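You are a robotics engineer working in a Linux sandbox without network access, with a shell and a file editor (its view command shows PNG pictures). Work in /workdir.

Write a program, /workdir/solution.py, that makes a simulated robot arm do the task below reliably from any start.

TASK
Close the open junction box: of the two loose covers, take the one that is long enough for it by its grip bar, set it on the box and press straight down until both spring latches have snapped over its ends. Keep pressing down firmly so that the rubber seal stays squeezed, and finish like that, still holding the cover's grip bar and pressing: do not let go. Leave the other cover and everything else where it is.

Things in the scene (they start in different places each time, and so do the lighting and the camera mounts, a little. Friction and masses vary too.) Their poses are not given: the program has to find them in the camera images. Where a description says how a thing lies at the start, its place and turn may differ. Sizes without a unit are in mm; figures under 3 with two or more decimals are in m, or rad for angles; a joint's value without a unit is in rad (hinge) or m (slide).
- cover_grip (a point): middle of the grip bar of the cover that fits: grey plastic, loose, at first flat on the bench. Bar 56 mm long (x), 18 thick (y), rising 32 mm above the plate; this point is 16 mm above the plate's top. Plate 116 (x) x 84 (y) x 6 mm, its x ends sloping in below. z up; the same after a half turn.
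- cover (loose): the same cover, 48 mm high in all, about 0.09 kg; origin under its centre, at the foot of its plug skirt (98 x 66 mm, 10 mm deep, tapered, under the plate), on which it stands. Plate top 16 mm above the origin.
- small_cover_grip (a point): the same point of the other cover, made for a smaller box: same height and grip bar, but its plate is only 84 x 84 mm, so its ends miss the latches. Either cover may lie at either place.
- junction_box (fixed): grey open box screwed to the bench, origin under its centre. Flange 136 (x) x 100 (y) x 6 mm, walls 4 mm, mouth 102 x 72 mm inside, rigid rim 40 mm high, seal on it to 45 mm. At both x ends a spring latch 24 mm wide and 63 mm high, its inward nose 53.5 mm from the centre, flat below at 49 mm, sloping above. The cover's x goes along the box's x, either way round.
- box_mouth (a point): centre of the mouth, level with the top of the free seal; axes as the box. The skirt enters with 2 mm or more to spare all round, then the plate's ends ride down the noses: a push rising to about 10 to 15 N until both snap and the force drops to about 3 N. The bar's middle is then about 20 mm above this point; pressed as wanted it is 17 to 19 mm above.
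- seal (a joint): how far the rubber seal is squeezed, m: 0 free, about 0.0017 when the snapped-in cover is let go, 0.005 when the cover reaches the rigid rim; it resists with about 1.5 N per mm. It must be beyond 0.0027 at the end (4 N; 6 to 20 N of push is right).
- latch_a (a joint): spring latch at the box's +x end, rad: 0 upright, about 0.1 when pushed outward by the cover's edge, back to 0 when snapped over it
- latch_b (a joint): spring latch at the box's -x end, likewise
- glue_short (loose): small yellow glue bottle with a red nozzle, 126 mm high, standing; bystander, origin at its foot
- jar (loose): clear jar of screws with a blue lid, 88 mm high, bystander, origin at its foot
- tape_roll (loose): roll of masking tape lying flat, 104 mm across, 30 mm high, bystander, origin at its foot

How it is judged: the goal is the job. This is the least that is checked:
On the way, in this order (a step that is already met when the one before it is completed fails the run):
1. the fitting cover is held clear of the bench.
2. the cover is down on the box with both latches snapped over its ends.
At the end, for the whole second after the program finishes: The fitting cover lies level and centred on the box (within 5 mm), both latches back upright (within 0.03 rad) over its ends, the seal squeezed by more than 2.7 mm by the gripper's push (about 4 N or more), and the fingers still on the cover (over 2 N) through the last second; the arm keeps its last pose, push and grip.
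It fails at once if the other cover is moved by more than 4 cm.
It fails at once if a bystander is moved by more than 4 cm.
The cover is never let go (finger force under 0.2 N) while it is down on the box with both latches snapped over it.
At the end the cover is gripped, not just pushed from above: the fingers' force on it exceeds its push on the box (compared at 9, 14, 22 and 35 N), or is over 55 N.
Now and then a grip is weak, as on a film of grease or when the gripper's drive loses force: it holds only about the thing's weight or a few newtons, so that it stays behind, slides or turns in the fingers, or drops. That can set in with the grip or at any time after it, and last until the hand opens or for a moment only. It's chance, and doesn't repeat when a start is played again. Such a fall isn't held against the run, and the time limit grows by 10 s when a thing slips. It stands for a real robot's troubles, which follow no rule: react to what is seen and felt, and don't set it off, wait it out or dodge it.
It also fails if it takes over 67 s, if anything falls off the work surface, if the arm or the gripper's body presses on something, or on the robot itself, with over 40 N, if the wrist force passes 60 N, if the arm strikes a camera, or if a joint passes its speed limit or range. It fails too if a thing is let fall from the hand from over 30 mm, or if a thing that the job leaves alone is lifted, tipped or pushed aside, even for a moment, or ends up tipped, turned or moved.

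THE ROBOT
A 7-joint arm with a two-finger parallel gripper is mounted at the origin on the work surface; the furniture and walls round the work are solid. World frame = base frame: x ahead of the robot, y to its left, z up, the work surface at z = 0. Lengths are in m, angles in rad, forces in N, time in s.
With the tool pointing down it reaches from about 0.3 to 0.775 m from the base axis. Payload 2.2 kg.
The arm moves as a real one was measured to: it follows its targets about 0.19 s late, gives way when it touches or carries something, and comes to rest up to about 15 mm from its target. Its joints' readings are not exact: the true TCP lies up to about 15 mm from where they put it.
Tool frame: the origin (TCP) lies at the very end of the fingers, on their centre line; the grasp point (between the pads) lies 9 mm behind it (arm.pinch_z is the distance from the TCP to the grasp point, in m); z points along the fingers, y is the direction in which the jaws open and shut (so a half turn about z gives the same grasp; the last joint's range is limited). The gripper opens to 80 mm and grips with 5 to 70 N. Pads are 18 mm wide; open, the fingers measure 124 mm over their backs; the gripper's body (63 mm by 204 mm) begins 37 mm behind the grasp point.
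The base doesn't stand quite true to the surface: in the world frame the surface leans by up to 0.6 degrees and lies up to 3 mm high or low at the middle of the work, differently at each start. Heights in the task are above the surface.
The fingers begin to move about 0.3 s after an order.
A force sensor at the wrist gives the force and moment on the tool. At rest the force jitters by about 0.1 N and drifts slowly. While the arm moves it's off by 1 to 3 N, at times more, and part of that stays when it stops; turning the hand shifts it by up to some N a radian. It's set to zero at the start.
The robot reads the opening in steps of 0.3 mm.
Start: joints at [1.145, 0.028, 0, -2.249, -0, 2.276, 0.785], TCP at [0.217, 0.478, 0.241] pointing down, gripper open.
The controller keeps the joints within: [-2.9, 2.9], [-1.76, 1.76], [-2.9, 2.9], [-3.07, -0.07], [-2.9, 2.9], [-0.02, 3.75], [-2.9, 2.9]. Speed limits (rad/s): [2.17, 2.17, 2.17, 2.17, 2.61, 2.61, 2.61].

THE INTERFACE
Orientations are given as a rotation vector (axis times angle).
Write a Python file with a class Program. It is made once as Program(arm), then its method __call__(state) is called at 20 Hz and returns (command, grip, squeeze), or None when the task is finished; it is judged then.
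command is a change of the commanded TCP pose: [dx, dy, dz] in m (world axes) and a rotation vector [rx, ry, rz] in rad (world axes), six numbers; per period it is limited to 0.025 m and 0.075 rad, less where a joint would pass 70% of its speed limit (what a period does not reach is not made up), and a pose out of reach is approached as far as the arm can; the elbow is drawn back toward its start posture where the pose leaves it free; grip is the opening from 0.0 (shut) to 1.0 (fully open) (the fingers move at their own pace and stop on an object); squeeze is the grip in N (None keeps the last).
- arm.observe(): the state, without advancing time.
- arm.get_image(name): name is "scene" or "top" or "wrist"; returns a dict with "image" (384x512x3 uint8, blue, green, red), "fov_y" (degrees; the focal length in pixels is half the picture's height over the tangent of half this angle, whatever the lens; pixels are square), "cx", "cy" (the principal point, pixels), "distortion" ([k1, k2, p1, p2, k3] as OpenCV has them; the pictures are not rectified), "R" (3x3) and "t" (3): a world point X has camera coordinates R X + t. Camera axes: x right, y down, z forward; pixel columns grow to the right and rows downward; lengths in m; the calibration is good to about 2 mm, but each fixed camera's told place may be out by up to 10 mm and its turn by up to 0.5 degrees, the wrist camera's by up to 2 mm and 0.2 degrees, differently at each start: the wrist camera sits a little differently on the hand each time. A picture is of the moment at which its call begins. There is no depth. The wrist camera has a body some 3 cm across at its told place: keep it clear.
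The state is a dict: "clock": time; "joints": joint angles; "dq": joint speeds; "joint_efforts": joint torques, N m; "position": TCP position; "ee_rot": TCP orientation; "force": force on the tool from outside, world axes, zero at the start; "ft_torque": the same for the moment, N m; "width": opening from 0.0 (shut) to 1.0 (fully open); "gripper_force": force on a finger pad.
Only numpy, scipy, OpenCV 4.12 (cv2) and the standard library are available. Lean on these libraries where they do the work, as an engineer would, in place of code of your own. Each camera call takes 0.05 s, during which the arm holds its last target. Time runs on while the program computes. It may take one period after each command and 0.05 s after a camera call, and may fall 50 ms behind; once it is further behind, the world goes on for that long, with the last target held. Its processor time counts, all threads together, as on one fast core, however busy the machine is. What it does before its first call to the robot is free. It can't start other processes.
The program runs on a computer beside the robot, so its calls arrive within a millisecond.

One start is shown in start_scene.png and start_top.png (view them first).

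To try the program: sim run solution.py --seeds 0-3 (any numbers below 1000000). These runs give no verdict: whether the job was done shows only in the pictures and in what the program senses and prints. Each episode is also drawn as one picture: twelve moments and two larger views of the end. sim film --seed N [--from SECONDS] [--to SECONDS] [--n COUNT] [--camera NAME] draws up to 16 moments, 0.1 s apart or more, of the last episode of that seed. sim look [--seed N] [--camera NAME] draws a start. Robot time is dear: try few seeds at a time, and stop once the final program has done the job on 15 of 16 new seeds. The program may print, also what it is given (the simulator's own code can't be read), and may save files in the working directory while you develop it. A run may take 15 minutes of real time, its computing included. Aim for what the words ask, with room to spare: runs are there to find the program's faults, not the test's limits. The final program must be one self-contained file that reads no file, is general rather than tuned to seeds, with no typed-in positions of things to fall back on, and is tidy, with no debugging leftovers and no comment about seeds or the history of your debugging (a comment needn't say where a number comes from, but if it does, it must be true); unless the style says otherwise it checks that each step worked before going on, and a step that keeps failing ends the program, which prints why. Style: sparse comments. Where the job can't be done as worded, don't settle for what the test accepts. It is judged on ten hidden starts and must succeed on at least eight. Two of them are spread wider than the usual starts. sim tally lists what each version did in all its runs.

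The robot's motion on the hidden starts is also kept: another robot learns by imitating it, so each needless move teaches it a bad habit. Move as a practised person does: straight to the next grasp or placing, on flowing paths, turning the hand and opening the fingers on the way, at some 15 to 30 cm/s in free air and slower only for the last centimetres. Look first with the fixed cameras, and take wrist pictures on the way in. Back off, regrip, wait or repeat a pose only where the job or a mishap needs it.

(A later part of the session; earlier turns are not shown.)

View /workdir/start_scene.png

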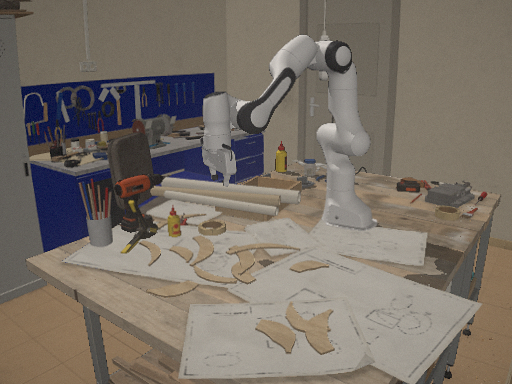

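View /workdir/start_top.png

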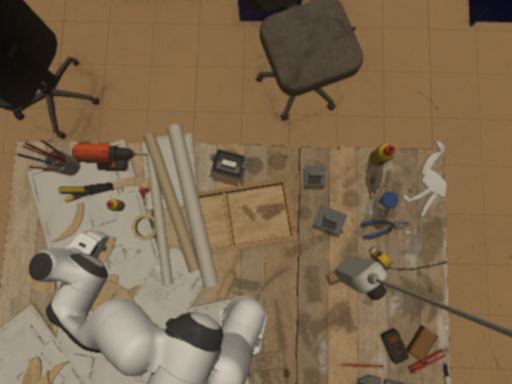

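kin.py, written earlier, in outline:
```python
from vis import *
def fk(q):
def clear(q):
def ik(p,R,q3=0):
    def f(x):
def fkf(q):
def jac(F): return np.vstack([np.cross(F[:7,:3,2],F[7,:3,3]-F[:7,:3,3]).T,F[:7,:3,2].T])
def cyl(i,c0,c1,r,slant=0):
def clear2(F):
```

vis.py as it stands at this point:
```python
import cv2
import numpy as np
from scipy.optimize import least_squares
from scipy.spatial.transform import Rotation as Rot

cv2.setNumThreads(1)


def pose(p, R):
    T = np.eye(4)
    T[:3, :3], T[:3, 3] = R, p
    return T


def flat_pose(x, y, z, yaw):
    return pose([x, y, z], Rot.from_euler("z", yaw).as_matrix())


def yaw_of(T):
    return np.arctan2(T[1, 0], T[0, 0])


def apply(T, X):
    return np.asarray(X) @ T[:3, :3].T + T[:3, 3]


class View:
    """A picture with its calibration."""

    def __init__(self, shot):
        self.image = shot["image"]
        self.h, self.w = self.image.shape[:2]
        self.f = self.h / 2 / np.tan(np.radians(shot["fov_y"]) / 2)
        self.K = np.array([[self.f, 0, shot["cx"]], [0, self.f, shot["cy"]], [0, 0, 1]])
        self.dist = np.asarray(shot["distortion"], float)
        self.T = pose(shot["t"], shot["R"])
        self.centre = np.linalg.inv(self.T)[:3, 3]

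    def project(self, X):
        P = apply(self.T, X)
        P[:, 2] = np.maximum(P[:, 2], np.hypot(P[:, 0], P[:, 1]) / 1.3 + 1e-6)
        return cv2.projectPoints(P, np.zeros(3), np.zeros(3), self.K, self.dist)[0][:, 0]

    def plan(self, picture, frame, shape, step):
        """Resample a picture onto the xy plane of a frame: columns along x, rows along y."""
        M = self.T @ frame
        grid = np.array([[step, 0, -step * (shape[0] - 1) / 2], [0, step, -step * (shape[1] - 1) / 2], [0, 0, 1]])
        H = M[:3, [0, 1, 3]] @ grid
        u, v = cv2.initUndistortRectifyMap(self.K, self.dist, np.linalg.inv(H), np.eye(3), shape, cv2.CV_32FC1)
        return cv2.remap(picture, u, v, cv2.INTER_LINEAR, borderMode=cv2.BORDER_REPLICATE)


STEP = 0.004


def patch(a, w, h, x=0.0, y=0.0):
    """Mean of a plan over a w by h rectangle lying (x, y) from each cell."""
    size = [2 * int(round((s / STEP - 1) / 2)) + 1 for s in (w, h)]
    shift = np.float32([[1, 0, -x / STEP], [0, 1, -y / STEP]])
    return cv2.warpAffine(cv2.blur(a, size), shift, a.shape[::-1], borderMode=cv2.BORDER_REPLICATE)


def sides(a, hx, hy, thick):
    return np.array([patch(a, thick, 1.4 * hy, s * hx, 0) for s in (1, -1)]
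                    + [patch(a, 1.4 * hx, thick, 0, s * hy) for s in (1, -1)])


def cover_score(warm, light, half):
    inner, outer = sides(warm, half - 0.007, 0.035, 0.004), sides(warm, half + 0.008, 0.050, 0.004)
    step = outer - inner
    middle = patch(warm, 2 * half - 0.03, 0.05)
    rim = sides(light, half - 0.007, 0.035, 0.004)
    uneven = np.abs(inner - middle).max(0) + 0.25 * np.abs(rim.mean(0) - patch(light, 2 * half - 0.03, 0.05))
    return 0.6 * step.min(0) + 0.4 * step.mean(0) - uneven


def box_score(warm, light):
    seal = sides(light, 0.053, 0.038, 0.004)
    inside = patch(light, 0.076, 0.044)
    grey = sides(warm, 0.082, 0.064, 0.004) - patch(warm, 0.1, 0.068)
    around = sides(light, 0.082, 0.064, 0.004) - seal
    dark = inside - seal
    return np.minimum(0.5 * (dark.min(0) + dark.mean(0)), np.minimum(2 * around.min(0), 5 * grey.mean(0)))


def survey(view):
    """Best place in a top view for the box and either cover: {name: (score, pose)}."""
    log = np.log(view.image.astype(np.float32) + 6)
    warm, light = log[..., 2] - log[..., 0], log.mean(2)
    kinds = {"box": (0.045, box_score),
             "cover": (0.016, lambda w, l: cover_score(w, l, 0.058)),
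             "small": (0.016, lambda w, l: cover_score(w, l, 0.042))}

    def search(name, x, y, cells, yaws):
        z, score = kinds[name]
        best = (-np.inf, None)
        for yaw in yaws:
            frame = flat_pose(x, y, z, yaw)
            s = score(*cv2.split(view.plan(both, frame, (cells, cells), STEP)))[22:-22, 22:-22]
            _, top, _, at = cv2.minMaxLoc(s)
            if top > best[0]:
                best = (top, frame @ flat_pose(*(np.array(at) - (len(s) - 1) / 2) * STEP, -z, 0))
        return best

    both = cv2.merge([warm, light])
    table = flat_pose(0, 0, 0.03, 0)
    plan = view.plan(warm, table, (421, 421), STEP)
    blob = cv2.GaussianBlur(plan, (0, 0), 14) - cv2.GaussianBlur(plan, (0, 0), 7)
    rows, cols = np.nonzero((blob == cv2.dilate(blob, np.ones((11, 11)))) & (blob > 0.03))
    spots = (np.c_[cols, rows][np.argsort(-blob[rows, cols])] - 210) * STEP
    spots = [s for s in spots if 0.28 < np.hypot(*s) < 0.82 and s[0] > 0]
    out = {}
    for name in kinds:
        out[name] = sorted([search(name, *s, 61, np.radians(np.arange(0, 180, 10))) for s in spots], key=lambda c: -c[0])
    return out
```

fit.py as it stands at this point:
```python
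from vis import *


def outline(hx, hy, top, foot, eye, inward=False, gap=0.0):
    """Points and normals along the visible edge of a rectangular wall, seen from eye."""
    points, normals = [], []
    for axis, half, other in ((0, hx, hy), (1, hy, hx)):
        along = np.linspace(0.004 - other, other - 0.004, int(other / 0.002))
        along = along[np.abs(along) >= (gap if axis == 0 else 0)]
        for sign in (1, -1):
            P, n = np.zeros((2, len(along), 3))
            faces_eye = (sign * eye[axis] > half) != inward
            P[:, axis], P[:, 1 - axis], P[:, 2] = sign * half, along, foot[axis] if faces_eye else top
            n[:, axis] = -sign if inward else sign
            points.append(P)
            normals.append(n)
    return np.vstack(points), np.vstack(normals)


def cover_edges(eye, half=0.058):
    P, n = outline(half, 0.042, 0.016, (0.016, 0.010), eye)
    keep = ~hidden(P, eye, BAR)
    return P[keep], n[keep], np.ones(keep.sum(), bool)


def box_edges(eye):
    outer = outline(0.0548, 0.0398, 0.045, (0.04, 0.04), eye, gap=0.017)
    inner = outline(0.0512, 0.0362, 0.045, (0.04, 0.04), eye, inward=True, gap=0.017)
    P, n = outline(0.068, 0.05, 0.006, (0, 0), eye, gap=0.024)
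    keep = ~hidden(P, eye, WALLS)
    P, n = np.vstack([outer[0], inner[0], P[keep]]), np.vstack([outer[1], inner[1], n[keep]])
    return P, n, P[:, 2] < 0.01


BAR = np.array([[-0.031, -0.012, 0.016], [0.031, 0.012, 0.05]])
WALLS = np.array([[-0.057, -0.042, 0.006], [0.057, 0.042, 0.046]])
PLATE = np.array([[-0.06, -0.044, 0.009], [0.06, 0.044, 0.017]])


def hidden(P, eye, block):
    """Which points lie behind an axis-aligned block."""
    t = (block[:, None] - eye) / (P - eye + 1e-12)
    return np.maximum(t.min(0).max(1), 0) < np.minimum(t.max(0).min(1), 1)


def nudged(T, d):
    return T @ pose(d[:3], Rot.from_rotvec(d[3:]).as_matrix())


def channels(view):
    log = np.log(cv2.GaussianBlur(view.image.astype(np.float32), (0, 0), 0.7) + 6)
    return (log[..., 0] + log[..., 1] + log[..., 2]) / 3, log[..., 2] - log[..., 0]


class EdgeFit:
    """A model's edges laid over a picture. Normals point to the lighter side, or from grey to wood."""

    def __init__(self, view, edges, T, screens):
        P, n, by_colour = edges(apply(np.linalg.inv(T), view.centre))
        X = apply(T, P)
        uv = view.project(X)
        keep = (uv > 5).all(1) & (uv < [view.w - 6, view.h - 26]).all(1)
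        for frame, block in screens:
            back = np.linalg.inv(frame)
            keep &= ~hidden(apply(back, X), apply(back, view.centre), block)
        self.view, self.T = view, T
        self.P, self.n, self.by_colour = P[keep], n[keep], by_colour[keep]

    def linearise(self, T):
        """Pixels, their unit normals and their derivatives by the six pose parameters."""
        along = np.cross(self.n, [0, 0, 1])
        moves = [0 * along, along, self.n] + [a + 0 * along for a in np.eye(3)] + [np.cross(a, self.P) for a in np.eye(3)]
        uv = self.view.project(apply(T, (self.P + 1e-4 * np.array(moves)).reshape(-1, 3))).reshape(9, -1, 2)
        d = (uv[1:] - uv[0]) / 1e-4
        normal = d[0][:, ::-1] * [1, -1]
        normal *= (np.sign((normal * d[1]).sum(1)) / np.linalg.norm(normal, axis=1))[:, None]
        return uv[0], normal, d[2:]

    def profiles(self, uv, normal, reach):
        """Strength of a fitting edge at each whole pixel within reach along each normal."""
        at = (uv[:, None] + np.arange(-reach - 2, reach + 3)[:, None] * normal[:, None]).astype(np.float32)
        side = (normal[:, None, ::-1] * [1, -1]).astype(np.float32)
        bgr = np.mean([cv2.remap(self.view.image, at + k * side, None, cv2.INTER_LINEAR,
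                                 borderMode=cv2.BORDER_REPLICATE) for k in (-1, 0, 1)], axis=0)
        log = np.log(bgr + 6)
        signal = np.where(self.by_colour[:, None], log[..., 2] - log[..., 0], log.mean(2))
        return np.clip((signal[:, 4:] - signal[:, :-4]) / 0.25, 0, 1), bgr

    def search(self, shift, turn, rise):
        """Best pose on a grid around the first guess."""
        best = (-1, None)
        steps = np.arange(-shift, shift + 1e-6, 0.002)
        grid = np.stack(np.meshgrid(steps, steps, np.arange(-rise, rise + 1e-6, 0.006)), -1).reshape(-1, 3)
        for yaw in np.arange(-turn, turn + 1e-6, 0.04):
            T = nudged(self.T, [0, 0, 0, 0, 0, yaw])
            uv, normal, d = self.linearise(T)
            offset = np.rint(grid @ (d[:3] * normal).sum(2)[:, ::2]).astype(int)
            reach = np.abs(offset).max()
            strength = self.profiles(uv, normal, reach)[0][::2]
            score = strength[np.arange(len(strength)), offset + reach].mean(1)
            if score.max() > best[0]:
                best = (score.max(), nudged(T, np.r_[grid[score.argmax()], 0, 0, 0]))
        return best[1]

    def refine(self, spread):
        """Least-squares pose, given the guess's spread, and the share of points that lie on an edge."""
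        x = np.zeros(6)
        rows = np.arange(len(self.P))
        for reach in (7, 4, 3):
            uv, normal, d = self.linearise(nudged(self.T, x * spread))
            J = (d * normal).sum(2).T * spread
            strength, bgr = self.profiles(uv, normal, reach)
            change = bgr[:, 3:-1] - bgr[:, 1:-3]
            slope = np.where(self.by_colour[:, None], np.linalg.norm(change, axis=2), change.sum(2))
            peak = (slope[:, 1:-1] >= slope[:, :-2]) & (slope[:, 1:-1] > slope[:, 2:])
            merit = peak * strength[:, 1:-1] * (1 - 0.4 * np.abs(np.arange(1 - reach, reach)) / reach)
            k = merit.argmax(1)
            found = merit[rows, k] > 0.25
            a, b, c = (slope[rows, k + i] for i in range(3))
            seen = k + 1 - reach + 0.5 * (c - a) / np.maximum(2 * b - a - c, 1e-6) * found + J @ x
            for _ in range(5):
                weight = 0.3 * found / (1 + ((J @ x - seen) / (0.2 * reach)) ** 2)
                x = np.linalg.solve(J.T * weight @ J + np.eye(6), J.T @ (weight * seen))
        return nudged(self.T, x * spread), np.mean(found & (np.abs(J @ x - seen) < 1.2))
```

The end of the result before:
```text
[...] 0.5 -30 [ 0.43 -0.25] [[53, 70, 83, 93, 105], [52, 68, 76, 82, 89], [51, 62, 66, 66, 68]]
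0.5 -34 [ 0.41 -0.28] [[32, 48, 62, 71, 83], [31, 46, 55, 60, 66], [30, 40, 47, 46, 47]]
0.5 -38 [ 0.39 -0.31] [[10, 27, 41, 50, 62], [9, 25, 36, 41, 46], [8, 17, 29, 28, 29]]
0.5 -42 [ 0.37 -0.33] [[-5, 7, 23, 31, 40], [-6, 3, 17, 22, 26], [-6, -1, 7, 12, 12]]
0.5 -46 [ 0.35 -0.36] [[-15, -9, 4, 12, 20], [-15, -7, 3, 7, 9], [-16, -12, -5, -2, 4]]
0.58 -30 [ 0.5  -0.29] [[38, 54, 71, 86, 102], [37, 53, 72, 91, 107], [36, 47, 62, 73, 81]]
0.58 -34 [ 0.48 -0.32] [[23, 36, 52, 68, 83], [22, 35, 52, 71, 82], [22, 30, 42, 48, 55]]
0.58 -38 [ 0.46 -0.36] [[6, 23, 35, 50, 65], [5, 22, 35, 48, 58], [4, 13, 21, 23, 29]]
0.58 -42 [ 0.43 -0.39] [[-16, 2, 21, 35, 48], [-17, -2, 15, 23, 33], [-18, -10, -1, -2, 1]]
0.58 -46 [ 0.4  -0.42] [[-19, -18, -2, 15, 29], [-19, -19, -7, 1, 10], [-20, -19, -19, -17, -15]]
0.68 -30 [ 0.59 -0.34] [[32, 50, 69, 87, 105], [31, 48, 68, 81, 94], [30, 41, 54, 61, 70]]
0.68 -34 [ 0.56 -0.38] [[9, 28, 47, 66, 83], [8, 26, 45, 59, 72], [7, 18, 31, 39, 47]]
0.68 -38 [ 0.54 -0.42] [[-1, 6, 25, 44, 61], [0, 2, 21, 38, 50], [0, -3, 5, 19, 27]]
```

```bash
cd /workdir; cat > t11.py <<'E'
from kin import *
import pickle
np.set_printoptions(precision=2,suppress=True,linewidth=220)
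for i in range(16):
    st,ims=pickle.load(open(f'd/start{i}.pkl','rb'));v=View(ims['top']);o=survey(v);B=o['box'][0][1];C=o['cover'][0][1]
    log=np.log(v.image.astype(np.float32)+6);w=log[...,2]-log[...,0]
    grey=np.median(v.plan(w,C@flat_pose(0,0,.016,0),(21,15),.004))
    p=v.plan(w,B@flat_pose(.13,0,.11,0),(15,5),.008).mean(0)-grey
    print(i,B[:2,3],p)
for by in (55,70,90,110):
  for t in (0,.15,.25,.35):
    q=ik([.38,-.34,.03],D(1.5,t),-t);m=0
    for i in range(1,200):
        u=min(i/70,1);q=step(q,np.array([.38,-.34,.13])*(1-u)+u*np.array([.6,.13,.1]),D(1.5+(np.radians(by-180)-1.5)*u,t));m=max(m,q[6])
    print(by,t,q,round(m,2),round(.785+.213-np.radians(by-180),2))
E
python3 t11.py
```

```text
0 [0.6  0.03] [0.46 0.48 0.34 0.28 0.3  0.28 0.27 0.27 0.26 0.27 0.29 0.31 0.28 0.23 0.17]
1 [ 0.58 -0.01] [0.52 0.53 0.52 0.53 0.53 0.52 0.51 0.51 0.43 0.32 0.31 0.3  0.29 0.3  0.3 ]
2 [ 0.6  -0.05] [0.38 0.46 0.47 0.46 0.45 0.46 0.47 0.46 0.47 0.48 0.48 0.48 0.48 0.44 0.44]
3 [ 0.61 -0.06] [0.41 0.46 0.48 0.47 0.46 0.46 0.47 0.47 0.47 0.46 0.46 0.46 0.43 0.28 0.27]
4 [0.59 0.04] [ 0.37  0.22  0.24  0.23  0.18  0.21  0.22  0.23  0.25  0.29  0.27  0.24  0.07 -0.04 -0.02]
5 [ 0.61 -0.  ] [0.46 0.44 0.42 0.38 0.36 0.31 0.15 0.17 0.15 0.11 0.15 0.15 0.16 0.19 0.23]
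6 [ 0.6  -0.02] [0.42 0.48 0.47 0.48 0.47 0.46 0.45 0.42 0.24 0.25 0.26 0.24 0.23 0.25 0.25]
7 [0.61 0.08] [0.28 0.28 0.28 0.28 0.29 0.32 0.31 0.26 0.12 0.02 0.02 0.1  0.16 0.16 0.12]
8 [0.59 0.1 ] [ 0.25  0.32  0.22 -0.13 -0.01  0.18  0.04 -0.08 -0.13 -0.08  0.04 -0.02 -0.19 -0.19 -0.19]
9 [ 0.62 -0.06] [0.37 0.41 0.44 0.45 0.44 0.44 0.45 0.45 0.46 0.45 0.44 0.43 0.43 0.35 0.22]
10 [0.6  0.01] [0.45 0.43 0.43 0.43 0.4  0.27 0.25 0.25 0.23 0.23 0.22 0.23 0.23 0.26 0.26]
11 [0.56 0.07] [0.32 0.32 0.31 0.31 0.32 0.32 0.33 0.35 0.37 0.38 0.38 0.29 0.2  0.17 0.19]
12 [0.58 0.13] [0.25 0.11 0.06 0.1  0.15 0.16 0.12 0.1  0.11 0.15 0.14 0.09 0.03 0.02 0.03]
13 [0.6  0.12] [0.25 0.2  0.13 0.1  0.11 0.12 0.13 0.12 0.12 0.12 0.13 0.13 0.11 0.08 0.07]
14 [0.6 0. ] [0.51 0.51 0.52 0.51 0.5  0.5  0.5  0.38 0.29 0.3  0.27 0.28 0.29 0.28 0.28]
15 [0.59 0.1 ] [ 0.18  0.21  0.23  0.2   0.12 -0.02 -0.05  0.01  0.06  0.03 -0.02 -0.04 -0.03 -0.    0.04]
55 0 [ 0.23  0.5  -0.01 -1.98  0.01  2.48  3.17] 3.17 3.18
55 0.15 [ 0.13  0.47  0.07 -2.06  0.15  2.64  3.03] 3.03 3.18
55 0.25 [ 0.05  0.46  0.15 -2.11  0.27  2.74  2.9 ] 2.9 3.18
55 0.35 [-0.06  0.47  0.26 -2.15  0.43  2.82  2.74] 2.74 3.18
70 0 [ 0.22  0.5  -0.01 -1.98  0.01  2.48  2.91] 2.91 2.92
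70 0.15 [ 0.11  0.48  0.08 -2.04  0.17  2.59  2.75] 2.75 2.92
70 0.25 [ 0.03  0.48  0.16 -2.07  0.3   2.65  2.61] 2.61 2.92
70 0.35 [-0.06  0.48  0.25 -2.09  0.45  2.69  2.46] 2.46 2.92
90 0 [ 0.22  0.5  -0.01 -1.98  0.01  2.48  2.57] 2.57 2.57
90 0.15 [ 0.1   0.5   0.09 -2.    0.18  2.51  2.39] 2.39 2.57
90 0.25 [ 0.02  0.5   0.16 -2.    0.3   2.52  2.27] 2.27 2.57
90 0.35 [-0.06  0.51  0.22 -2.    0.41  2.51  2.15] 2.15 2.57
110 0 [ 0.22  0.5  -0.01 -1.98  0.01  2.48  2.22] 2.22 2.22
110 0.15 [ 0.1   0.51  0.09 -1.95  0.16  2.43  2.06] 2.06 2.22
110 0.25 [ 0.03  0.53  0.14 -1.93  0.26  2.39  1.97] 1.97 2.22
110 0.35 [-0.04  0.55  0.19 -1.9   0.34  2.34  1.88] 1.88 2.22
```

```bash
cd /workdir; cat > solution.py <<'E'
"""Close the junction box: pick up the long cover, snap it in and keep pressing."""
from collections import deque

import cv2
import numpy as np
from scipy.interpolate import BSpline
from scipy.spatial.transform import Rotation as Rot

cv2.setNumThreads(1)

DT = 0.05
LAG = 0.19
SPEED = 0.29
TURN_RATE = 1.15
FULL_OPENING = 0.08
OPENING = 0.056
SQUEEZE = 60.0
PUSH = 13.0
MOST_PUSH = 26.0
ATTEMPTS = 4

# Heights: of the TCP over the cover's origin, then of the cover's origin over the box's.
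GRASP_Z = 0.025
CARRY_Z = 0.110
HOVER_Z = 0.066
SNAPPED_Z = 0.033

# Blocks that hide edges from the camera, each as two corners in its own frame.
BAR = np.array([[-0.031, -0.012, 0.0161], [0.031, 0.012, 0.050]])
PLATE = np.array([[-0.060, -0.044, 0.009], [0.060, 0.044, 0.017]])
WALLS = np.array([[-0.057, -0.042, 0.0061], [0.057, 0.042, 0.046]])
FINGER = np.array([[-0.013, -0.016, -0.060], [0.013, 0.016, 0.002]])

# How far a guessed pose may be off: x, y, z and the turns about them.
LYING = np.array([0.010, 0.010, 0.010, 0.002, 0.002, 0.10])
KNOWN = np.array([0.002, 0.002, 0.001, 0.001, 0.001, 0.01])
HELD = np.array([0.004, 0.002, 0.003, 0.004, 0.040, 0.02])

# Axis of the outermost paper roll, a fixture of the bench that the hand must keep off.
ROLL_POINT = np.array([0.5, 0.218, 0.107])
ROLL_AXIS = np.array([0.963, 0.270, 0.0])
ROLL_RADIUS = 0.03

CELL = 0.004


class Mishap(Exception):
    """A step failed in a way that another attempt may mend."""


class Failure(Exception):
    """The job cannot be finished."""


def pose(p, R):
    T = np.eye(4)
    T[:3, :3], T[:3, 3] = R, p
    return T


def flat_pose(x=0.0, y=0.0, z=0.0, yaw=0.0):
    return pose([x, y, z], Rot.from_euler("z", yaw).as_matrix())


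def nudged(T, d):
    """T after a shift and turn in its own axes."""
    return T @ pose(d[:3], Rot.from_rotvec(d[3:]).as_matrix())


def moved(T, d):
    """T after a shift and turn in world axes."""
    return pose(T[:3, 3] + d[:3], Rot.from_rotvec(d[3:]).as_matrix() @ T[:3, :3])


def difference(A, B):
    return np.r_[A[:3, 3] - B[:3, 3], Rot.from_matrix(A[:3, :3] @ B[:3, :3].T).as_rotvec()]


def apply(T, X):
    return np.asarray(X) @ T[:3, :3].T + T[:3, 3]


def yaw_of(T):
    return np.arctan2(T[1, 0], T[0, 0])


def bearing_of(T):
    return np.arctan2(T[1, 3], T[0, 3])


def wrap(angle):
    return (angle + np.pi) % (2 * np.pi) - np.pi


def last_joint(T):
    """Angle of the last joint with the hand upright over T and turned like it."""
    return wrap(np.pi / 4 + bearing_of(T) - yaw_of(T))


def both_ways(T):
    return T, T @ flat_pose(yaw=np.pi)


def ease(u):
    return 0.5 - 0.5 * np.cos(np.pi * np.clip(u, 0, 1))


class View:
    """A picture with its calibration."""

    def __init__(self, shot):
        self.image = shot["image"]
        self.h, self.w = self.image.shape[:2]
        f = self.h / 2 / np.tan(np.radians(shot["fov_y"]) / 2)
        self.K = np.array([[f, 0, shot["cx"]], [0, f, shot["cy"]], [0, 0, 1]])
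        self.dist = np.asarray(shot["distortion"], float)
        self.T = pose(shot["t"], shot["R"])
        self.eye = np.linalg.inv(self.T)[:3, 3]

    def project(self, X):
        P = apply(self.T, X)
        # Keeps points far outside the picture from folding back in through the distortion.
        P[:, 2] = np.maximum(P[:, 2], np.hypot(P[:, 0], P[:, 1]) / 1.5 + 1e-6)
        return cv2.projectPoints(P, np.zeros(3), np.zeros(3), self.K, self.dist)[0][:, 0]

    def plan(self, picture, frame, cells):
        """Resample a picture onto the xy plane of a frame: columns along x, rows along y."""
        corner = -CELL * (cells - 1) / 2
        H = (self.T @ frame)[:3, [0, 1, 3]] @ np.array([[CELL, 0, corner], [0, CELL, corner], [0, 0, 1]])
        u, v = cv2.initUndistortRectifyMap(self.K, self.dist, np.linalg.inv(H), np.eye(3),
                                           (cells, cells), cv2.CV_32FC1)
        return cv2.remap(picture, u, v, cv2.INTER_LINEAR, borderMode=cv2.BORDER_REPLICATE)


def warmth_and_light(bgr):
    """Log red over blue, which tells wood from grey plastic in sun or shade, and log brightness."""
    log = np.log(bgr.astype(np.float32) + 6)
    return log[..., 2] - log[..., 0], (log[..., 0] + log[..., 1] + log[..., 2]) / 3


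def patch(plan, w, h, x=0.0, y=0.0):
    """Mean of a plan over a w by h rectangle lying (x, y) from each cell."""
    size = [2 * int(round((s / CELL - 1) / 2)) + 1 for s in (w, h)]
    middle = (len(plan) - 1) / 2
    return cv2.getRectSubPix(cv2.blur(plan, size), plan.shape, (middle + x / CELL, middle + y / CELL))


def sides(plan, hx, hy):
    return np.array([patch(plan, CELL, 1.4 * hy, x=s * hx) for s in (1, -1)]
                    + [patch(plan, 1.4 * hx, CELL, y=s * hy) for s in (1, -1)])


def cover_score(warm, light):
    """High on an evenly grey rectangle of the long cover's size with wood on all sides."""
    inner = sides(warm, 0.051, 0.035)
    step = sides(warm, 0.066, 0.050) - inner
    uneven = (np.abs(inner - patch(warm, 0.086, 0.05)).max(0)
              + 0.25 * np.abs(sides(light, 0.051, 0.035).mean(0) - patch(light, 0.086, 0.05)))
    return 0.6 * step.min(0) + 0.4 * step.mean(0) - uneven


def box_score(warm, light):
    """High on a dark ring of the seal's size round a grey inside."""
    seal = sides(light, 0.053, 0.038)
    inside = patch(light, 0.076, 0.044) - seal
    outside = sides(light, 0.082, 0.064) - seal
    grey = sides(warm, 0.082, 0.064).mean(0) - patch(warm, 0.1, 0.068)
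    return np.min([0.5 * (inside.min(0) + inside.mean(0)), 2 * outside.min(0), 5 * grey], axis=0)


class Survey:
    """Rough search of a whole picture, among the grey spots within the arm's reach."""

    def __init__(self, view):
        self.view = view
        warm, light = warmth_and_light(view.image)
        self.channels = cv2.merge([warm, light])
        plan = cv2.pyrDown(view.plan(warm, flat_pose(z=0.03), 421))
        grey = cv2.GaussianBlur(plan, (0, 0), 7) - cv2.GaussianBlur(plan, (0, 0), 3.5)
        rows, cols = np.nonzero((grey == cv2.dilate(grey, np.ones((7, 7)))) & (grey > 0.04))
        spots = (np.c_[cols, rows] - 105) * 2 * CELL
        self.spots = [s for s in spots if 0.28 < np.hypot(*s) < 0.82 and s[0] > 0]

    def best_near(self, score, z, spot, yaws):
        found = []
        for yaw in yaws:
            frame = flat_pose(*spot, z, yaw)
            scores = score(*cv2.split(self.view.plan(self.channels, frame, 61)))[22:-22, 22:-22]
            _, top, _, at = cv2.minMaxLoc(scores)
            found.append((top, frame, at))
        top, frame, at = max(found, key=lambda f: f[0])
        return top, frame @ flat_pose(*(np.array(at) - 8) * CELL, -z)

    def find(self, score, z, least):
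        rough = [self.best_near(score, z, spot, np.radians(np.arange(0, 180, 20))) for spot in self.spots]
        rough.sort(key=lambda f: -f[0])
        fine = [self.best_near(score, z, T[:2, 3], yaw_of(T) + np.radians(np.arange(-12, 13, 3)))
                for _, T in rough[:4]]
        return max(fine + [(least, None)], key=lambda f: f[0])[1]

    def box(self):
        return self.find(box_score, 0.045, 0.35)

    def cover(self):
        return self.find(cover_score, 0.016, 0.15)


def hidden(P, eye, block):
    """Which points lie behind an axis-aligned block."""
    t = (block[:, None] - eye) / (P - eye + 1e-12)
    return np.maximum(t.min(0).max(1), 0) < np.minimum(t.max(0).min(1), 1)


def outline(hx, hy, top, feet, eye, inward=False, gap=0.0):
    """Points and normals round a rectangular wall: at its foot where it faces the eye, else at its top."""
    points, normals = [], []
    for axis, half, other in ((0, hx, hy), (1, hy, hx)):
        along = np.linspace(0.004 - other, other - 0.004, int(other / 0.0015))
        along = along[np.abs(along) >= (gap if axis == 0 else 0)]
        for sign in (1, -1):
            P, n = np.zeros((2, len(along), 3))
            faces_eye = (sign * eye[axis] > half) != inward
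            P[:, axis], P[:, 1 - axis], P[:, 2] = sign * half, along, feet[axis] if faces_eye else top
            n[:, axis] = -sign if inward else sign
            points.append(P)
            normals.append(n)
    return np.vstack(points), np.vstack(normals)


LIGHTER, WARMER, ANY = range(3)


def cover_edges(eye, kind=WARMER):
    P, n = outline(0.058, 0.042, 0.016, (0.016, 0.010), eye)
    keep = ~hidden(P, eye, BAR)
    return P[keep], n[keep], np.full(keep.sum(), kind)


def cover_edges_on_anything(eye):
    return cover_edges(eye, ANY)


def box_edges(eye):
    outer = outline(0.0546, 0.0396, 0.045, (0.04, 0.04), eye, gap=0.017)
    inner = outline(0.052, 0.037, 0.045, (0.04, 0.04), eye, inward=True, gap=0.017)
    P, n = outline(0.0678, 0.0497, 0.006, (0, 0), eye, gap=0.024)
    keep = ~hidden(P, eye, WALLS)
    P, n = np.vstack([outer[0], inner[0], P[keep]]), np.vstack([outer[1], inner[1], n[keep]])
    return P, n, np.where(P[:, 2] < 0.01, WARMER, LIGHTER)


class EdgeFit:
    """A model's edges laid over a picture. Each edge's kind says what changes along its normal."""

    def __init__(self, view, edges, T, screens):
        P, n, kind = edges(apply(np.linalg.inv(T), view.eye))
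        X = apply(T, P)
        uv = view.project(X)
        keep = (uv > 5).all(1) & (uv < [view.w - 6, view.h - 28]).all(1)
        for frame, block in screens:
            back = np.linalg.inv(frame)
            keep &= ~hidden(apply(back, X), apply(back, view.eye), block)
        self.view, self.T = view, T
        self.P, self.n, self.kind = P[keep], n[keep], kind[keep, None]
        self.in_view = keep.mean()

    def linearise(self, T):
        """Pixels, their unit normals, and how far each pose parameter moves them along these."""
        along = np.cross(self.n, [0, 0, 1])
        still = np.zeros_like(along)
        moves = [still, along, self.n] + [still + a for a in np.eye(3)] + [np.cross(a, self.P) for a in np.eye(3)]
        uv = self.view.project(apply(T, (self.P + 1e-4 * np.array(moves)).reshape(-1, 3))).reshape(9, -1, 2)
        d = (uv[1:] - uv[0]) / 1e-4
        normal = d[0][:, ::-1] * [1, -1]
        normal *= (np.sign((normal * d[1]).sum(1)) / (np.linalg.norm(normal, axis=1) + 1e-9))[:, None]
        return uv[0], normal, (d[2:] * normal).sum(2).T

    def profiles(self, uv, normal, reach):
        """Strength and slope of a fitting edge at each whole pixel within reach along each normal."""
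        at = (uv[:, None] + np.arange(-reach - 2, reach + 3)[:, None] * normal[:, None]).astype(np.float32)
        side = (normal[:, None, ::-1] * [1, -1]).astype(np.float32)
        bgr = np.mean([cv2.remap(self.view.image, at + k * side, None, cv2.INTER_LINEAR,
                                 borderMode=cv2.BORDER_REPLICATE) for k in (-1, 0, 1)], axis=0, dtype=np.float32)
        warmer, lighter = (c[:, 4:] - c[:, :-4] for c in warmth_and_light(bgr))
        step = np.choose(self.kind, [lighter, warmer, np.maximum(warmer, 0) + np.minimum(np.abs(lighter), 0.15)])
        change = bgr[:, 3:-1] - bgr[:, 1:-3]
        slope = np.where(self.kind == LIGHTER, change.sum(2), np.linalg.norm(change, axis=2))
        return np.clip(step / 0.25, 0, 1), slope

    def search(self):
        """Best pose on a grid round the guess."""
        steps = np.arange(-0.032, 0.033, 0.002)
        grid = np.stack(np.meshgrid(steps, steps, np.linspace(-0.018, 0.018, 5)), -1).reshape(-1, 3)
        some = np.arange(0, len(self.P), max(len(self.P) // 40, 1))
        found = []
        for yaw in np.linspace(-0.1, 0.1, 5):
            T = self.T @ flat_pose(yaw=yaw)
            uv, normal, J = self.linearise(T)
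            offset = np.rint(grid @ J[some, :3].T).astype(int)
            reach = np.abs(offset).max()
            score = self.profiles(uv, normal, reach)[0][some, offset + reach].mean(1)
            found.append((score.max(), T @ flat_pose(*grid[score.argmax()])))
        return max(found, key=lambda f: f[0])[1]

    def refine(self, spread):
        """Robust least-squares pose, and the share of points on an edge, at the ends or sides, whichever is less."""
        x = np.zeros(6)
        rows = np.arange(len(self.P))
        for reach in (12, 6, 3):
            uv, normal, J = self.linearise(nudged(self.T, x * spread))
            J = J * spread
            strength, slope = self.profiles(uv, normal, reach)
            peak = (slope[:, 1:-1] >= slope[:, :-2]) & (slope[:, 1:-1] > slope[:, 2:])
            merit = peak * strength[:, 1:-1] * (1 - 0.4 * np.abs(np.arange(1 - reach, reach)) / reach)
            k = merit.argmax(1)
            found = merit[rows, k] > 0.25
            a, b, c = (slope[rows, k + i] for i in range(3))
            seen = J @ x + k + 1 - reach + found * 0.5 * (c - a) / np.maximum(2 * b - a - c, 1e-6)
            for _ in range(6):
                weight = 0.2 * found / (1 + ((J @ x - seen) / (0.2 * reach)) ** 2)
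                x = np.linalg.solve(J.T * weight @ J + np.eye(6), J.T @ (weight * seen))
        on_edge = found & (np.abs(J @ x - seen) < 1.5)
        ends = self.n[:, 0] != 0
        return nudged(self.T, x * spread), min(on_edge[group].sum() / max(group.sum(), 6) for group in (ends, ~ends))


def lean_for(cover):
    """Lean of the hand along the bar that swings the elbow clear of the power strip hanging on the right."""
    radius = np.hypot(*cover[:2, 3])
    lean = 1.45 * (-bearing_of(cover) - 0.56) + np.interp(radius, [0.42, 0.5, 0.7], [-0.1, 0, 0.1])
    return float(np.clip(lean, 0, np.interp(radius, [0.42, 0.5], [0.28, 0.42])))


def upright_grip(lean):
    """Pose of the hand in the cover's frame."""
    return pose([0, 0, GRASP_Z], Rot.from_euler("xy", [np.pi, lean]).as_matrix())


def room_beside_roll(hand):
    camera, body = [0.0715, 0, -0.093], [[x, y, -0.064] for x in (-0.01, 0.01) for y in (-0.085, 0.085)]
    offsets = apply(hand, [camera] + body) - ROLL_POINT
    return np.linalg.norm(np.cross(offsets, ROLL_AXIS), axis=1).min() - ROLL_RADIUS - 0.018


class Path:
    """A smooth path between two poses, rounding off the waypoints and turning the hand on the way."""

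    def __init__(self, start, waypoints, end, turn_within):
        points = np.array([start[:3, 3], *waypoints, end[:3, 3]])
        k = min(2, len(points) - 1)
        knots = np.r_[[0] * k, np.linspace(0, 1, len(points) - k + 1), [1] * k]
        self.points = BSpline(knots, points, k)(np.linspace(0, 1, 200))
        self.s = np.r_[0, np.cumsum(np.linalg.norm(np.diff(self.points, axis=0), axis=1) + 1e-7)]
        self.length = self.s[-1]
        self.start, self.turn_within = Rot.from_matrix(start[:3, :3]), turn_within
        self.yaw = bearing_of(end) - bearing_of(start) - last_joint(end) + last_joint(start)
        turned = Rot.from_euler("z", self.yaw) * self.start
        self.tilt = (turned.inv() * Rot.from_matrix(end[:3, :3])).as_rotvec()

    def turned(self, s):
        first, last = self.turn_within
        u = np.clip((s / self.length - first) / (last - first), 0, 1)
        return 0.5 * (u + ease(u))

    def at(self, s):
        u = self.turned(s)
        R = Rot.from_euler("z", u * self.yaw) * self.start * Rot.from_rotvec(u * self.tilt)
        return pose([np.interp(s, self.s, c) for c in self.points.T], R.as_matrix())

    def speed_limit(self, s):
        ahead = min(0.02, self.length)
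        turn = np.hypot(self.yaw, np.linalg.norm(self.tilt)) * (self.turned(s + ahead) - self.turned(s)) / ahead
        return min(SPEED, TURN_RATE / (turn + 1e-9), 0.03 + 2.2 * (self.length - s))


class Program:
    def __init__(self, arm):
        self.arm = arm
        self.steps = self.run()
        self.state = None
        self.wanted = self.commanded = None
        self.trim = np.zeros(6)
        self.history = deque(maxlen=8)
        self.forces = deque(maxlen=5)
        self.opening = FULL_OPENING
        self.last_look = -np.inf
        self.box = self.cover = None
        self.box_seen = self.cover_seen = False
        self.held = None  # the cover's pose in the hand's frame
        self.lean = 0.0

    def __call__(self, state):
        self.state = state
        self.forces.append(state["force"])
        if self.wanted is None:
            self.wanted = self.commanded = self.hand
        try:
            next(self.steps)
        except StopIteration:
            return None
        except Failure as failure:
            print(f"Stopped: {failure}.")
            return None
        self.history.append((self.now, self.wanted))
        step = difference(moved(self.wanted, self.trim), self.commanded)
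        step /= max(1, np.linalg.norm(step[:3]) / 0.022, np.linalg.norm(step[3:]) / 0.068)
        self.commanded = moved(self.commanded, step)
        return step, self.opening / FULL_OPENING, SQUEEZE

    @property
    def now(self):
        return self.state["clock"]

    @property
    def hand(self):
        return pose(self.state["position"], Rot.from_rotvec(self.state["ee_rot"]).as_matrix())

    @property
    def width(self):
        return self.state["width"] * FULL_OPENING

    def run(self):
        self.find_things()
        yield from self.reach_for_cover()
        yield from self.grasp()
        yield from self.carry()
        yield from self.press()
        print("The cover is latched and held pressed.")

    # Seeing

    def find_things(self):
        for _ in range(3):
            survey = Survey(View(self.arm.get_image("top")))
            self.box, self.cover = survey.box(), survey.cover()
            if self.box is not None and self.cover is not None:
                return
        raise Failure("the top camera does not show the box and the long cover")

    def look(self):
        self.state = self.arm.observe()
        self.last_look = self.now
        return View(self.arm.get_image("wrist"))

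    def fingers(self):
        return [(self.hand @ flat_pose(y=side * (self.width / 2 + 0.013)), FINGER) for side in (1, -1)]

    def distance_to(self, T):
        return np.linalg.norm(self.state["position"][:2] - T[:2, 3])

    def locate(self, view, edges, guess, tracked):
        """Pose of a thing lying flat, or None. The wide search is skipped while it is being tracked."""
        fit = EdgeFit(view, edges, guess, self.fingers())
        if fit.in_view < (0.45 if tracked else 0.7):
            return None
        if not tracked:
            fit = EdgeFit(view, edges, fit.search(), self.fingers())
            if fit.in_view < 0.7:
                return None
        T, quality = fit.refine(LYING)
        return flat_pose(*T[:3, 3], yaw_of(T)) if quality > 0.6 else None

    def watch_approach(self):
        if self.now - self.last_look < 0.3:
            return
        if self.distance_to(self.cover) < 0.14:
            if self.cover_seen and self.wanted[2, 3] - self.cover[2, 3] < GRASP_Z + 0.01:
                return
            T = self.locate(self.look(), cover_edges, self.cover, self.cover_seen)
            if T is not None:
                self.cover, self.cover_seen = T, True
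        elif not self.box_seen and abs(apply(np.linalg.inv(self.hand), self.box[:3, 3])[0] - 0.03) < 0.08:
            T = self.locate(self.look(), box_edges, self.box, False)
            if T is not None:
                self.box, self.box_seen = T, True

    def measure_held(self, view, spread):
        T, quality = EdgeFit(view, cover_edges_on_anything, self.hand @ self.held, self.fingers()).refine(spread)
        if quality > 0.55:
            self.held = np.linalg.inv(self.hand) @ T
        return quality

    def measure_box(self, view):
        screens = self.fingers() + [(self.hand @ self.held, PLATE)]
        fit = EdgeFit(view, box_edges, self.box, screens)
        if not self.box_seen and fit.in_view > 0.25:
            fit = EdgeFit(view, box_edges, fit.search(), screens)
        if fit.in_view > (0.1 if self.box_seen else 0.25):
            T, quality = fit.refine(KNOWN if self.box_seen else LYING)
            if quality > 0.5:
                self.box, self.box_seen = flat_pose(*T[:3, 3], yaw_of(T)), True

    def watch_carry(self):
        near = self.distance_to(self.box) < 0.13
        if self.now - self.last_look > (0.22 if near else 0.4):
            view = self.look()
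            self.measure_held(view, HELD)
            if near:
                self.measure_box(view)

    # Moving

    def follow(self, wanted):
        """Set the wanted pose, and trim out what friction and load leave between it and the arm."""
        if self.history:
            times, poses = zip(*self.history)
            errors = np.array([difference(T, self.hand) for T in poses])
            error = np.array([np.interp(self.now - LAG, times, e) for e in errors.T])
            speed = np.linalg.norm(errors[-1, :3] - error[:3]) / LAG
            gain = 2.6 / (1 + (speed / 0.1) ** 2)
            limit = np.repeat([0.02, 0.04], 3)
            self.trim = np.clip(self.trim + gain * DT * np.clip(error, -limit / 3, limit / 3), -limit, limit)
        self.wanted = wanted

    def travel(self, waypoints, goal, watch=lambda: None, turn_within=(0.0, 1.0)):
        """Flow past the waypoints to goal(), which may shift as watch() learns more."""
        planned = goal()
        path = Path(self.wanted, waypoints, planned, turn_within)
        s, speed, shift = 0.0, 0.0, np.zeros(6)
        while s < path.length:
            watch()
            speed = min(speed + 0.7 * DT, path.speed_limit(s))
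            s = min(s + speed * DT, path.length)
            if path.length - s < 0.25:
                shift += 0.25 * (difference(goal(), planned) - shift)
            self.follow(moved(path.at(s), shift))
            yield

    def settle(self, goal, tolerance, watch=lambda: None):
        deadline = self.now + 1.5
        while (np.abs(difference(goal(), self.hand)) > tolerance).any() and self.now < deadline:
            watch()
            self.follow(moved(self.wanted, 0.5 * difference(goal(), self.wanted)))
            yield

    # The job

    def grasp_pose(self):
        return self.cover @ upright_grip(self.lean)

    def over_box(self, z):
        return self.box @ flat_pose(z=z) @ np.linalg.inv(self.held)

    def reach_for_cover(self):
        self.cover = min(both_ways(self.cover), key=lambda T: abs(last_joint(T) + 1.15))
        self.lean = lean_for(self.cover)
        start, (x, y, z) = self.wanted, self.cover[:3, 3]
        waypoints = []
        for u in (0.25, 0.5, 0.75):
            bearing = np.interp(u, [0, 1], [bearing_of(start), bearing_of(self.cover)])
            radius = np.interp(u, [0, 1], [np.hypot(*start[:2, 3]), np.hypot(x, y)])
            height = np.interp(u, [0.4, 1], [start[2, 3], z + 0.16])
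            waypoints.append([1.03 * radius * np.cos(bearing), radius * np.sin(bearing), height])
        waypoints += [[x, y, z + 0.15], [x, y, z + 0.06]]
        yield from self.travel(waypoints, self.grasp_pose, self.watch_approach, (0.0, 0.75))
        yield from self.settle(self.grasp_pose, [0.003, 0.003, 0.008, 0.03, 0.03, 0.03])

    def grasp(self):
        self.opening = 0.0
        deadline = self.now + 2.0
        widths = deque(maxlen=3)
        while len(widths) < 3 or np.ptp(widths) > 0.0004 or self.width > 0.025:
            if self.now > deadline:
                raise Mishap("the fingers did not close on the bar")
            widths.append(self.width)
            if self.width > 0.028:
                self.follow(self.grasp_pose())
            yield
        self.held = np.linalg.inv(self.hand) @ self.cover
        self.measure_held(self.look(), HELD * [1, 1, 1, 1, 0.1, 1])

    def face_box(self):
        """Choose which way round the cover goes on: the lesser turn, unless that puts the hand against the roll."""
        near, far = sorted(both_ways(self.box), key=lambda T: abs(last_joint(T) + 0.7))
        room = [room_beside_roll(T @ flat_pose(z=SNAPPED_Z) @ np.linalg.inv(self.held)) for T in (near, far)]
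        turn_round = room[0] < min(0.015, room[1] - 0.005) and 0 < last_joint(far) - 1.1 * self.lean < 2.8
        self.box = far if turn_round else near

    def carry(self):
        self.face_box()
        here, there = self.wanted[:3, 3], self.over_box(CARRY_Z)[:3, 3]
        top = np.r_[here[:2], there[2] + 0.005]
        waypoints = [top - [0, 0, 0.07], top, 0.7 * top + 0.3 * there, 0.25 * top + 0.75 * there, there,
                     there - [0, 0, 0.04]]
        yield from self.travel(waypoints, lambda: self.over_box(HOVER_Z), self.watch_carry, (0.14, 0.76))
        yield from self.settle(lambda: self.over_box(HOVER_Z), [0.001, 0.001, 0.01, 0.015, 0.015, 0.012], self.watch_carry)

    def press(self):
        zero = np.mean(self.forces, axis=0)
        z = HOVER_Z
        while (self.state["force"] - zero)[2] < 2.5 and z > 0.02:
            z -= 0.03 * DT
            self.follow(self.over_box(z))
            yield
        while (self.state["force"] - zero)[2] < 22 and z > 0.0:
            z -= 0.012 * DT
            self.wanted = self.over_box(z)
            yield
        for _ in range(30):
            z += 0.0008 * DT * ((self.state["force"] - zero)[2] - PUSH)
            self.wanted = self.over_box(z)
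            yield
        self.measure_held(self.look(), HELD)
E
cat > dbg_tail.py <<'E'

import pickle, time
_P=Program; _ref=EdgeFit.refine; FITS=[]; NOW=[0]
def _r(self,spread):
    T,q=_ref(self,spread); FITS.append((NOW[0],'box' if (self.kind==LIGHTER).any() else 'cov' if (self.kind==WARMER).all() else 'any',T,q,self.in_view,self.P,self.T)); return T,q
EdgeFit.refine=_r
class _Arm:
    def __init__(s,a): s.a=a;s.ims=[]
    def observe(s): return s.a.observe()
    def get_image(s,n):
        st=s.a.observe();i=s.a.get_image(n);s.ims.append((st,i,n));NOW[0]=len(s.ims)-1;return i
class Program(_P):
    def __init__(s,arm): super().__init__(_Arm(arm)); s.log=[]; s.ph=None; s.pl=[]
    def __call__(s,st):
        try: r=super().__call__(st)
        except Exception:
            import traceback;print(traceback.format_exc());r=None
        g=s.steps;n=[]
        while g is not None and g.gi_frame is not None: n.append(g.gi_code.co_name);g=g.gi_yieldfrom
        ph='/'.join(n[1:])
        if ph!=s.ph: s.pl.append(f"{st['clock']:.1f} {ph}");s.ph=ph
        s.log.append((st,ph,s.wanted,s.trim.copy(),s.box,s.cover,s.held))
        if r is None:
            f='d/r_%d.pkl'%(time.time()*1e6);print(' | '.join(s.pl));print(f);pickle.dump((s.log,s.arm.ims,FITS),open(f,'wb'))
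        return r
E
cat > go.sh <<'E'
cat solution.py dbg_tail.py $2 > dbg.py
sim run dbg.py --seeds $1 | awk '/^seed [0-9]+:/{s=$2;gsub(":","",s)} /d\/r_/{system("mv "$1" d/run"s".pkl");next} !/printed:/{print}'
E
cat > an.py <<'E'
import sys,pickle
from solution import *
np.set_printoptions(precision=1,suppress=True,linewidth=220)
log,ims,fits=pickle.load(open(f'd/run{sys.argv[1]}.pkl','rb'))
H=lambda st:pose(st['position'],Rot.from_rotvec(st['ee_rot']).as_matrix())
t0,t1=(map(float,sys.argv[3:5]) if len(sys.argv)>3 else (0,99))
if 'f' in sys.argv[2]:
    pics={}
    for i,k,T,q,iv,P,T0 in fits:
        st,sh,n=ims[i]
        if not t0<=st['clock']<=t1: continue
        if k=='any':
            G=np.linalg.inv(T)@H(st);print(f"{st['clock']:.2f} held q{q:.2f} v{iv:.2f}",G[:3,3]*1e3,(Rot.from_matrix(G[:3,:3])*Rot.from_euler('x',np.pi)).as_euler('xyz',True))
        else: print(f"{st['clock']:.2f} {k}  q{q:.2f} v{iv:.2f}",' '*40,T[:3,3]*1e3,round(np.degrees(yaw_of(T)),1))
        im=pics.setdefault(i,(255*(sh['image']/255)**.7).astype(np.uint8));cv2.putText(im,f"{st['clock']:.1f}",(5,20),0,.7,(0,255,0),2)
        for u,v in View(sh).project(apply(T,P)): cv2.circle(im,(round(u),round(v)),1,(0,0,255) if k=='box' else (0,255,0),-1)
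    L=list(pics.values());L=[L[j] for j in np.unique(np.linspace(0,len(L)-1,12).round().astype(int))];L+=[0*L[0]]*(-len(L)%3)
    cv2.imwrite('m0.png',np.vstack([np.hstack(L[j:j+3]) for j in range(0,len(L),3)]))
if 'l' in sys.argv[2]:
    for st,ph,W,tr,B,C,G in log[::int(sys.argv[5]) if len(sys.argv)>5 else 2]:
        if t0<=st['clock']<=t1:
            d=difference(H(st),W);rel=difference(np.linalg.inv(B)@H(st)@G,np.eye(4)) if G is not None else np.zeros(6)
            print(f"{st['clock']:.2f} {ph[:12]:12}",'err',d[:3]*1e3,'rel',rel[:3]*1e3,np.degrees(rel[3:]),'F',st['force'],'M',st['ft_torque']*10,f"w{st['width']*80:.1f} g{st['gripper_force']:.0f}")
E
sh go.sh 11-12; python3 an.py 11 f; python3 an.py 11 l 5 30
```

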